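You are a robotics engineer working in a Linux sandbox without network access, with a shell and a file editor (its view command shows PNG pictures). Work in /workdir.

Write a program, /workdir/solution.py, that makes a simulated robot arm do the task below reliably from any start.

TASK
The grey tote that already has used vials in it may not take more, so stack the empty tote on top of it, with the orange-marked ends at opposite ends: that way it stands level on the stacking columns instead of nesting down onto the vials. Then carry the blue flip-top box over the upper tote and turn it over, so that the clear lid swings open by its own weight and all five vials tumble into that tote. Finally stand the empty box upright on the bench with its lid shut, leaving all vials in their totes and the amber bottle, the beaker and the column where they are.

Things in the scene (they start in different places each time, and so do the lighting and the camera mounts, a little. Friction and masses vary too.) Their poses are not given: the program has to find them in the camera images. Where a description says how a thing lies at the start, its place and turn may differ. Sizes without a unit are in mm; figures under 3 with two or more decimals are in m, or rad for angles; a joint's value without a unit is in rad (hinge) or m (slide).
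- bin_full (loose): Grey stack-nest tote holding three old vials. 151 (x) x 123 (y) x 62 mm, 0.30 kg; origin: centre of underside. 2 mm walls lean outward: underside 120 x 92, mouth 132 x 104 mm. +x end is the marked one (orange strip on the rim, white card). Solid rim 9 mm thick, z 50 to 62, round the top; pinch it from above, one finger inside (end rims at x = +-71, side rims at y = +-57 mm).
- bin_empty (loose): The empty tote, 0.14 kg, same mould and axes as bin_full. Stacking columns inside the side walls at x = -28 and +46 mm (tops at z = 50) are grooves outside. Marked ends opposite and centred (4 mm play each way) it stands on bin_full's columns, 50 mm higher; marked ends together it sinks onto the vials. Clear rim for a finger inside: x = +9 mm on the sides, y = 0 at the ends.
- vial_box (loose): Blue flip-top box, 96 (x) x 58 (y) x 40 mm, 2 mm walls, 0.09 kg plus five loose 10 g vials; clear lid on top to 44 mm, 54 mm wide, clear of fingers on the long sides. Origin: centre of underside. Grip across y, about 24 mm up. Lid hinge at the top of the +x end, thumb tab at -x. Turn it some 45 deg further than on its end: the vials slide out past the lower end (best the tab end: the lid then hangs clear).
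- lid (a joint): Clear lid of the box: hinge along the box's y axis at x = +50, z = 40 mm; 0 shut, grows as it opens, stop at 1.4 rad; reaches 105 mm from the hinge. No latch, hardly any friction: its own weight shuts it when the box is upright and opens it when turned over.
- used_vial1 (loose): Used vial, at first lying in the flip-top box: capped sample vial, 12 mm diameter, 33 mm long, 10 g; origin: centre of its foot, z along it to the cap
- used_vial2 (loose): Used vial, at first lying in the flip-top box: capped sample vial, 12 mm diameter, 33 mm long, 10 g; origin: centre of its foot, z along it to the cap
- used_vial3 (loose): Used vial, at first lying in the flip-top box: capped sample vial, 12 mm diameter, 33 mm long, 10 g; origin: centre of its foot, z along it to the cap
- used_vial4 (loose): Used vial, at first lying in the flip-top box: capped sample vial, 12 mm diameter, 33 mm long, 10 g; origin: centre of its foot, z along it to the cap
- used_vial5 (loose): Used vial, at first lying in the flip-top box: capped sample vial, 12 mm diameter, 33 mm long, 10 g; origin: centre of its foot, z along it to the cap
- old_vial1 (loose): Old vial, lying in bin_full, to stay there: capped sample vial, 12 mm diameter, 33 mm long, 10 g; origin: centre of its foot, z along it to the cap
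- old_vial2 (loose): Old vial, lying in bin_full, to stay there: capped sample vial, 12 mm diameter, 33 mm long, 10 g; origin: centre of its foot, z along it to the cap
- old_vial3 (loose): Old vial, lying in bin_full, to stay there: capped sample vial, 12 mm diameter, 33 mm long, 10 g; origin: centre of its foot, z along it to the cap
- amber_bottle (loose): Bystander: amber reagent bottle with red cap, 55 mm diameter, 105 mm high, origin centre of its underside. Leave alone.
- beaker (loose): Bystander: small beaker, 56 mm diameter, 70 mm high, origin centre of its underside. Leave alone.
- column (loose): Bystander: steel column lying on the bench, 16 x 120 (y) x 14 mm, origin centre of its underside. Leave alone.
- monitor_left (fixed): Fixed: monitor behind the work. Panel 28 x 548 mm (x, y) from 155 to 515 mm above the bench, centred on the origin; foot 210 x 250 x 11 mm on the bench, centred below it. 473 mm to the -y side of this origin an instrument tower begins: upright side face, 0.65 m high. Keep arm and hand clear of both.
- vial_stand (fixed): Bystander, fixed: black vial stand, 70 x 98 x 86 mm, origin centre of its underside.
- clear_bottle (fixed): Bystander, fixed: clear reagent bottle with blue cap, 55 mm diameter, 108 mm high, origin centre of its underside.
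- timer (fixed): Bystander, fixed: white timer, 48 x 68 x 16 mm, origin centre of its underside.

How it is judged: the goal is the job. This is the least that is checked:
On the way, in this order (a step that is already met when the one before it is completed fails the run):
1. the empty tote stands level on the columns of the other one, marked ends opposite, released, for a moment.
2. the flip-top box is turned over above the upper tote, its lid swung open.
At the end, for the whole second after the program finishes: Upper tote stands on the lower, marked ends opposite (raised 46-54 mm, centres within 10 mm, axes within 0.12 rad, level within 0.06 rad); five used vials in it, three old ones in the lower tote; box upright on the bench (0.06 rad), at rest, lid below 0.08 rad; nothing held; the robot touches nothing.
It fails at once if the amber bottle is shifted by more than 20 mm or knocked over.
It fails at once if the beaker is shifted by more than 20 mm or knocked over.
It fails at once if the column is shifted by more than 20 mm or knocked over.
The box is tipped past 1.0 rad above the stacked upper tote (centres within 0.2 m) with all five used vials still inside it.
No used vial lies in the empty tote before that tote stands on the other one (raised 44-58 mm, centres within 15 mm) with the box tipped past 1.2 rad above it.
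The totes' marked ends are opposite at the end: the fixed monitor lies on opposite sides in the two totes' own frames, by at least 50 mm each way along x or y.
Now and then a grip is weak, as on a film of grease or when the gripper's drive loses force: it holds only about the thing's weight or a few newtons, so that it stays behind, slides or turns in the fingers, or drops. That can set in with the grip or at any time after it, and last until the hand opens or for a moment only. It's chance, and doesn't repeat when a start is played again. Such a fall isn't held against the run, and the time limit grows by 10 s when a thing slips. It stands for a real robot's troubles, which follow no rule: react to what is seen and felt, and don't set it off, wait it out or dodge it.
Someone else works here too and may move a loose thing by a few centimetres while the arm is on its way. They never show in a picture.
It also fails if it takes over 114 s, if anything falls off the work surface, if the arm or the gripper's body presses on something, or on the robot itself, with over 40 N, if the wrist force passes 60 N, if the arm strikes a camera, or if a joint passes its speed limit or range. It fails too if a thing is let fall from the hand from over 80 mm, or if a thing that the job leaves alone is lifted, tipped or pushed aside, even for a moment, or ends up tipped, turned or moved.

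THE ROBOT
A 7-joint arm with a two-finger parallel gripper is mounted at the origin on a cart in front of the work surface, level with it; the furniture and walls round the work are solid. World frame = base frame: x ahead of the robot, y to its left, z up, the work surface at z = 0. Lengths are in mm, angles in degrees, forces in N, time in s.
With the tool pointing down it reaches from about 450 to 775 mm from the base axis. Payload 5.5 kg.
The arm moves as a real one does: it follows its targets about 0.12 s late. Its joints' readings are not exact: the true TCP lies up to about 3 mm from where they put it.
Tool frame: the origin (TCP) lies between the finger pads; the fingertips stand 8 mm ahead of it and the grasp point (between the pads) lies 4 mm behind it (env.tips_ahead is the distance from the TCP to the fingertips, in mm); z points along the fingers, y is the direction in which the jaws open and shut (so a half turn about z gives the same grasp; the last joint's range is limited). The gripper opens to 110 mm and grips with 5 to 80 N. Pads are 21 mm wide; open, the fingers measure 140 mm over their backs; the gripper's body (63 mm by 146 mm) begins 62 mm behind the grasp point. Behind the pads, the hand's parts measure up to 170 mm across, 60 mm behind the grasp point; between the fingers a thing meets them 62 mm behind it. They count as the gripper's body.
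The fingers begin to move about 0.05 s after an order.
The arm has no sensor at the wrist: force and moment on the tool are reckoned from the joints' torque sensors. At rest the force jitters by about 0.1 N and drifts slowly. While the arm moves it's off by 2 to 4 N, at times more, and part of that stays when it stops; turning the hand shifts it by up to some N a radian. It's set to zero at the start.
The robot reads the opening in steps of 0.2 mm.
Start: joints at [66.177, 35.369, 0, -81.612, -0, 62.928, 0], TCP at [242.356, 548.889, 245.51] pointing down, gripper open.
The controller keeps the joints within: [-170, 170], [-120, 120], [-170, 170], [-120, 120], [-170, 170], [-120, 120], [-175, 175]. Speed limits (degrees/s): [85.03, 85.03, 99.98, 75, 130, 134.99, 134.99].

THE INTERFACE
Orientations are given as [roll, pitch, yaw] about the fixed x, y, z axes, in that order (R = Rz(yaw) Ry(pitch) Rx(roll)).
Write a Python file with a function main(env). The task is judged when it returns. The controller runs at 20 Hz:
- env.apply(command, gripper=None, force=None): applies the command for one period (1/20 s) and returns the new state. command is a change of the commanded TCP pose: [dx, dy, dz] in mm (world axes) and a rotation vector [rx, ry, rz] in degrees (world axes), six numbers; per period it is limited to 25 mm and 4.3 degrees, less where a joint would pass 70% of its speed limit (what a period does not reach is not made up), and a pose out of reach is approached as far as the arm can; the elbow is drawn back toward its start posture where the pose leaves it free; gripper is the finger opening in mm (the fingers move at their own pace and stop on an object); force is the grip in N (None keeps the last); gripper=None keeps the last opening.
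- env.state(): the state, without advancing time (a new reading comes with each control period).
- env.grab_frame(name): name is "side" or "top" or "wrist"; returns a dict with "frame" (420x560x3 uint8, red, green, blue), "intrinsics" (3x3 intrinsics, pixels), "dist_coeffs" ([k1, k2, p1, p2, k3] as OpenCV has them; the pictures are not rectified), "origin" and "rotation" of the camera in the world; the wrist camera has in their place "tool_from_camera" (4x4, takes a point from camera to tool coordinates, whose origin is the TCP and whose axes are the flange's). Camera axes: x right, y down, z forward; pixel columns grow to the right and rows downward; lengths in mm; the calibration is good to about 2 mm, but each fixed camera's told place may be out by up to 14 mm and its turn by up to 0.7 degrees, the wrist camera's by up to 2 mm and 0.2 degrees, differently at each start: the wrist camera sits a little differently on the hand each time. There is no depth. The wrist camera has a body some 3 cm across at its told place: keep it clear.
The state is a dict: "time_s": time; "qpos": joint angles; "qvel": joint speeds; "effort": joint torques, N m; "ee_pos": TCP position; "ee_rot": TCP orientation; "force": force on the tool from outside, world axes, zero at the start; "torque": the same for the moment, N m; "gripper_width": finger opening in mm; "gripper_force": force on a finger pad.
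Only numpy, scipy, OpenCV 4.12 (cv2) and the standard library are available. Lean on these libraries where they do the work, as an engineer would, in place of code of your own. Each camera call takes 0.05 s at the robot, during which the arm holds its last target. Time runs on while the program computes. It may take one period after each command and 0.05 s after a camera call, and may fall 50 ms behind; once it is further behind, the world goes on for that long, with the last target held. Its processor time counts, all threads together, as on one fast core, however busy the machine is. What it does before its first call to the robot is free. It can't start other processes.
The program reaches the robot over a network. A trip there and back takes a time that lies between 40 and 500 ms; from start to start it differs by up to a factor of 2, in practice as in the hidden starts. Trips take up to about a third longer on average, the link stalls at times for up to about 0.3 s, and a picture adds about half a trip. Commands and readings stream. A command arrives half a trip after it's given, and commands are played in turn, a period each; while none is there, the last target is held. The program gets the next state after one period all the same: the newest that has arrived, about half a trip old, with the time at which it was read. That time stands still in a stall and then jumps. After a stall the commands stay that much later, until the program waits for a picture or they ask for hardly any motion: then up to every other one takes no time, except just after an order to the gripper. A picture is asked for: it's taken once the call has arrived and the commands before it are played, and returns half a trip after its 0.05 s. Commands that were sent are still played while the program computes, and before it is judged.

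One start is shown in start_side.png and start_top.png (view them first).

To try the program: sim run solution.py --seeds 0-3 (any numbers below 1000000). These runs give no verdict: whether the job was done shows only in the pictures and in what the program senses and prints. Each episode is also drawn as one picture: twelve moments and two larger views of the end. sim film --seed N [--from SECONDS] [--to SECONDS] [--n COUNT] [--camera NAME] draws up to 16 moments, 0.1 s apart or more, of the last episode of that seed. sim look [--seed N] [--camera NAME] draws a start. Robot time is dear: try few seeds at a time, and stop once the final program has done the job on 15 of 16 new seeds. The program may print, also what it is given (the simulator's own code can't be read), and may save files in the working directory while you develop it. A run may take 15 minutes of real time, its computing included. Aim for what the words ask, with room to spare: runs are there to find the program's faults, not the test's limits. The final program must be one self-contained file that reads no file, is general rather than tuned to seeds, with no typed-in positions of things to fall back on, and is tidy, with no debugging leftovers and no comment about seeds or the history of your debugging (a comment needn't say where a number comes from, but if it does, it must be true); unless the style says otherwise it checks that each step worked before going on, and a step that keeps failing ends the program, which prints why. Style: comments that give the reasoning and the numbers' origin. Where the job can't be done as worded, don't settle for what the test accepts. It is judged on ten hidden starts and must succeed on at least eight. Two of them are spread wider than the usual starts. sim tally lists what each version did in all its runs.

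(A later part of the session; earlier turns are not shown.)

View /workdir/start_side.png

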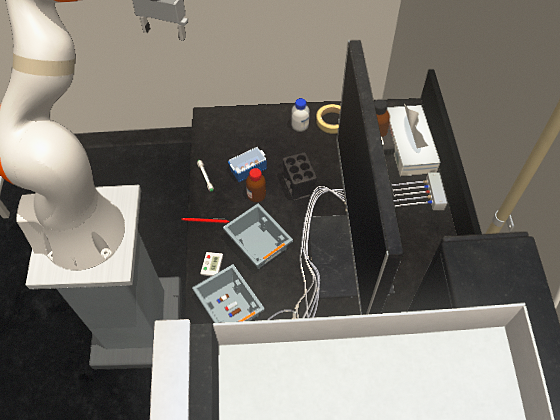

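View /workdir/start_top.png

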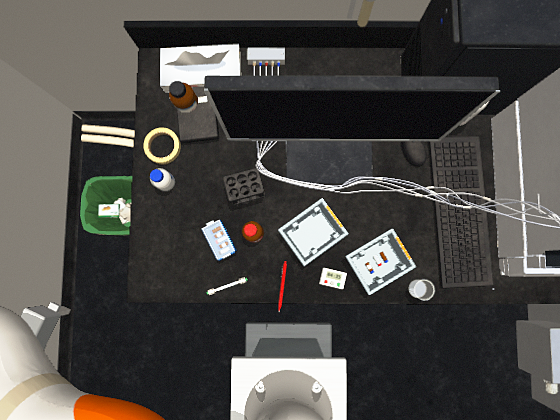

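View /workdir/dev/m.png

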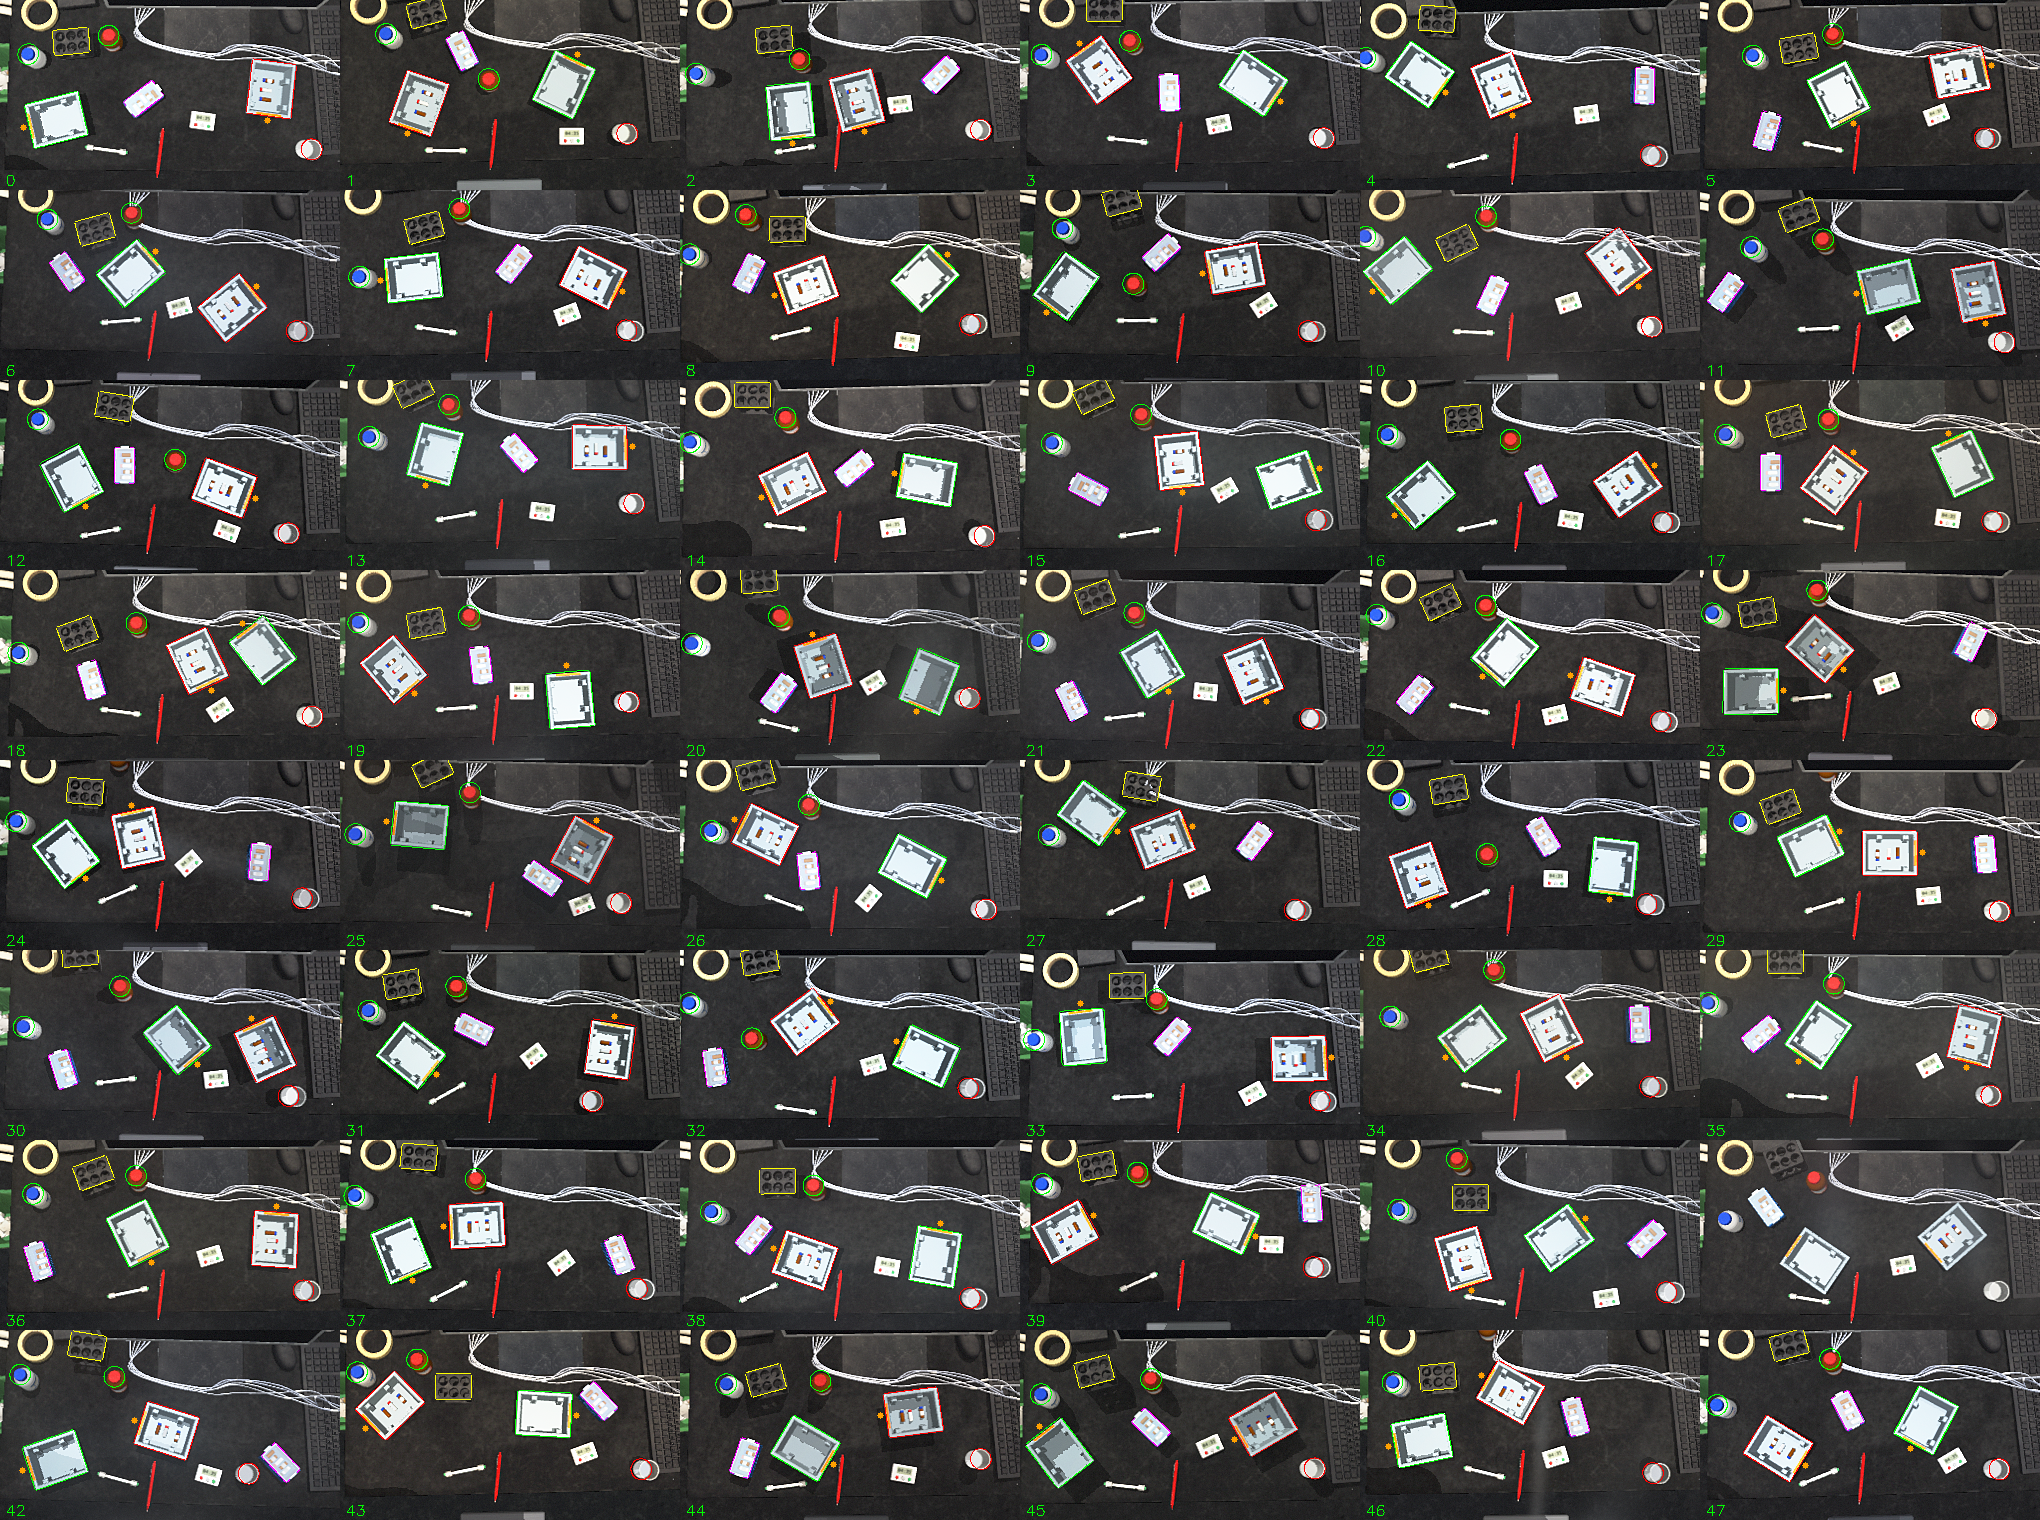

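```bash
cd /workdir; python3 -c "
import cv2,numpy as np
ims=[cv2.convertScaleAbs(cv2.imread('data/top/%d.png'%i)[:220],alpha=2.5) for i in (41,10,21,25,19,0)]
cv2.imwrite('dev/m.png',cv2.resize(np.vstack([np.hstack(ims[i:i+2]) for i in range(0,6,2)]),None,fx=1.5,fy=1.5))"
```

View /workdir/dev/m.png

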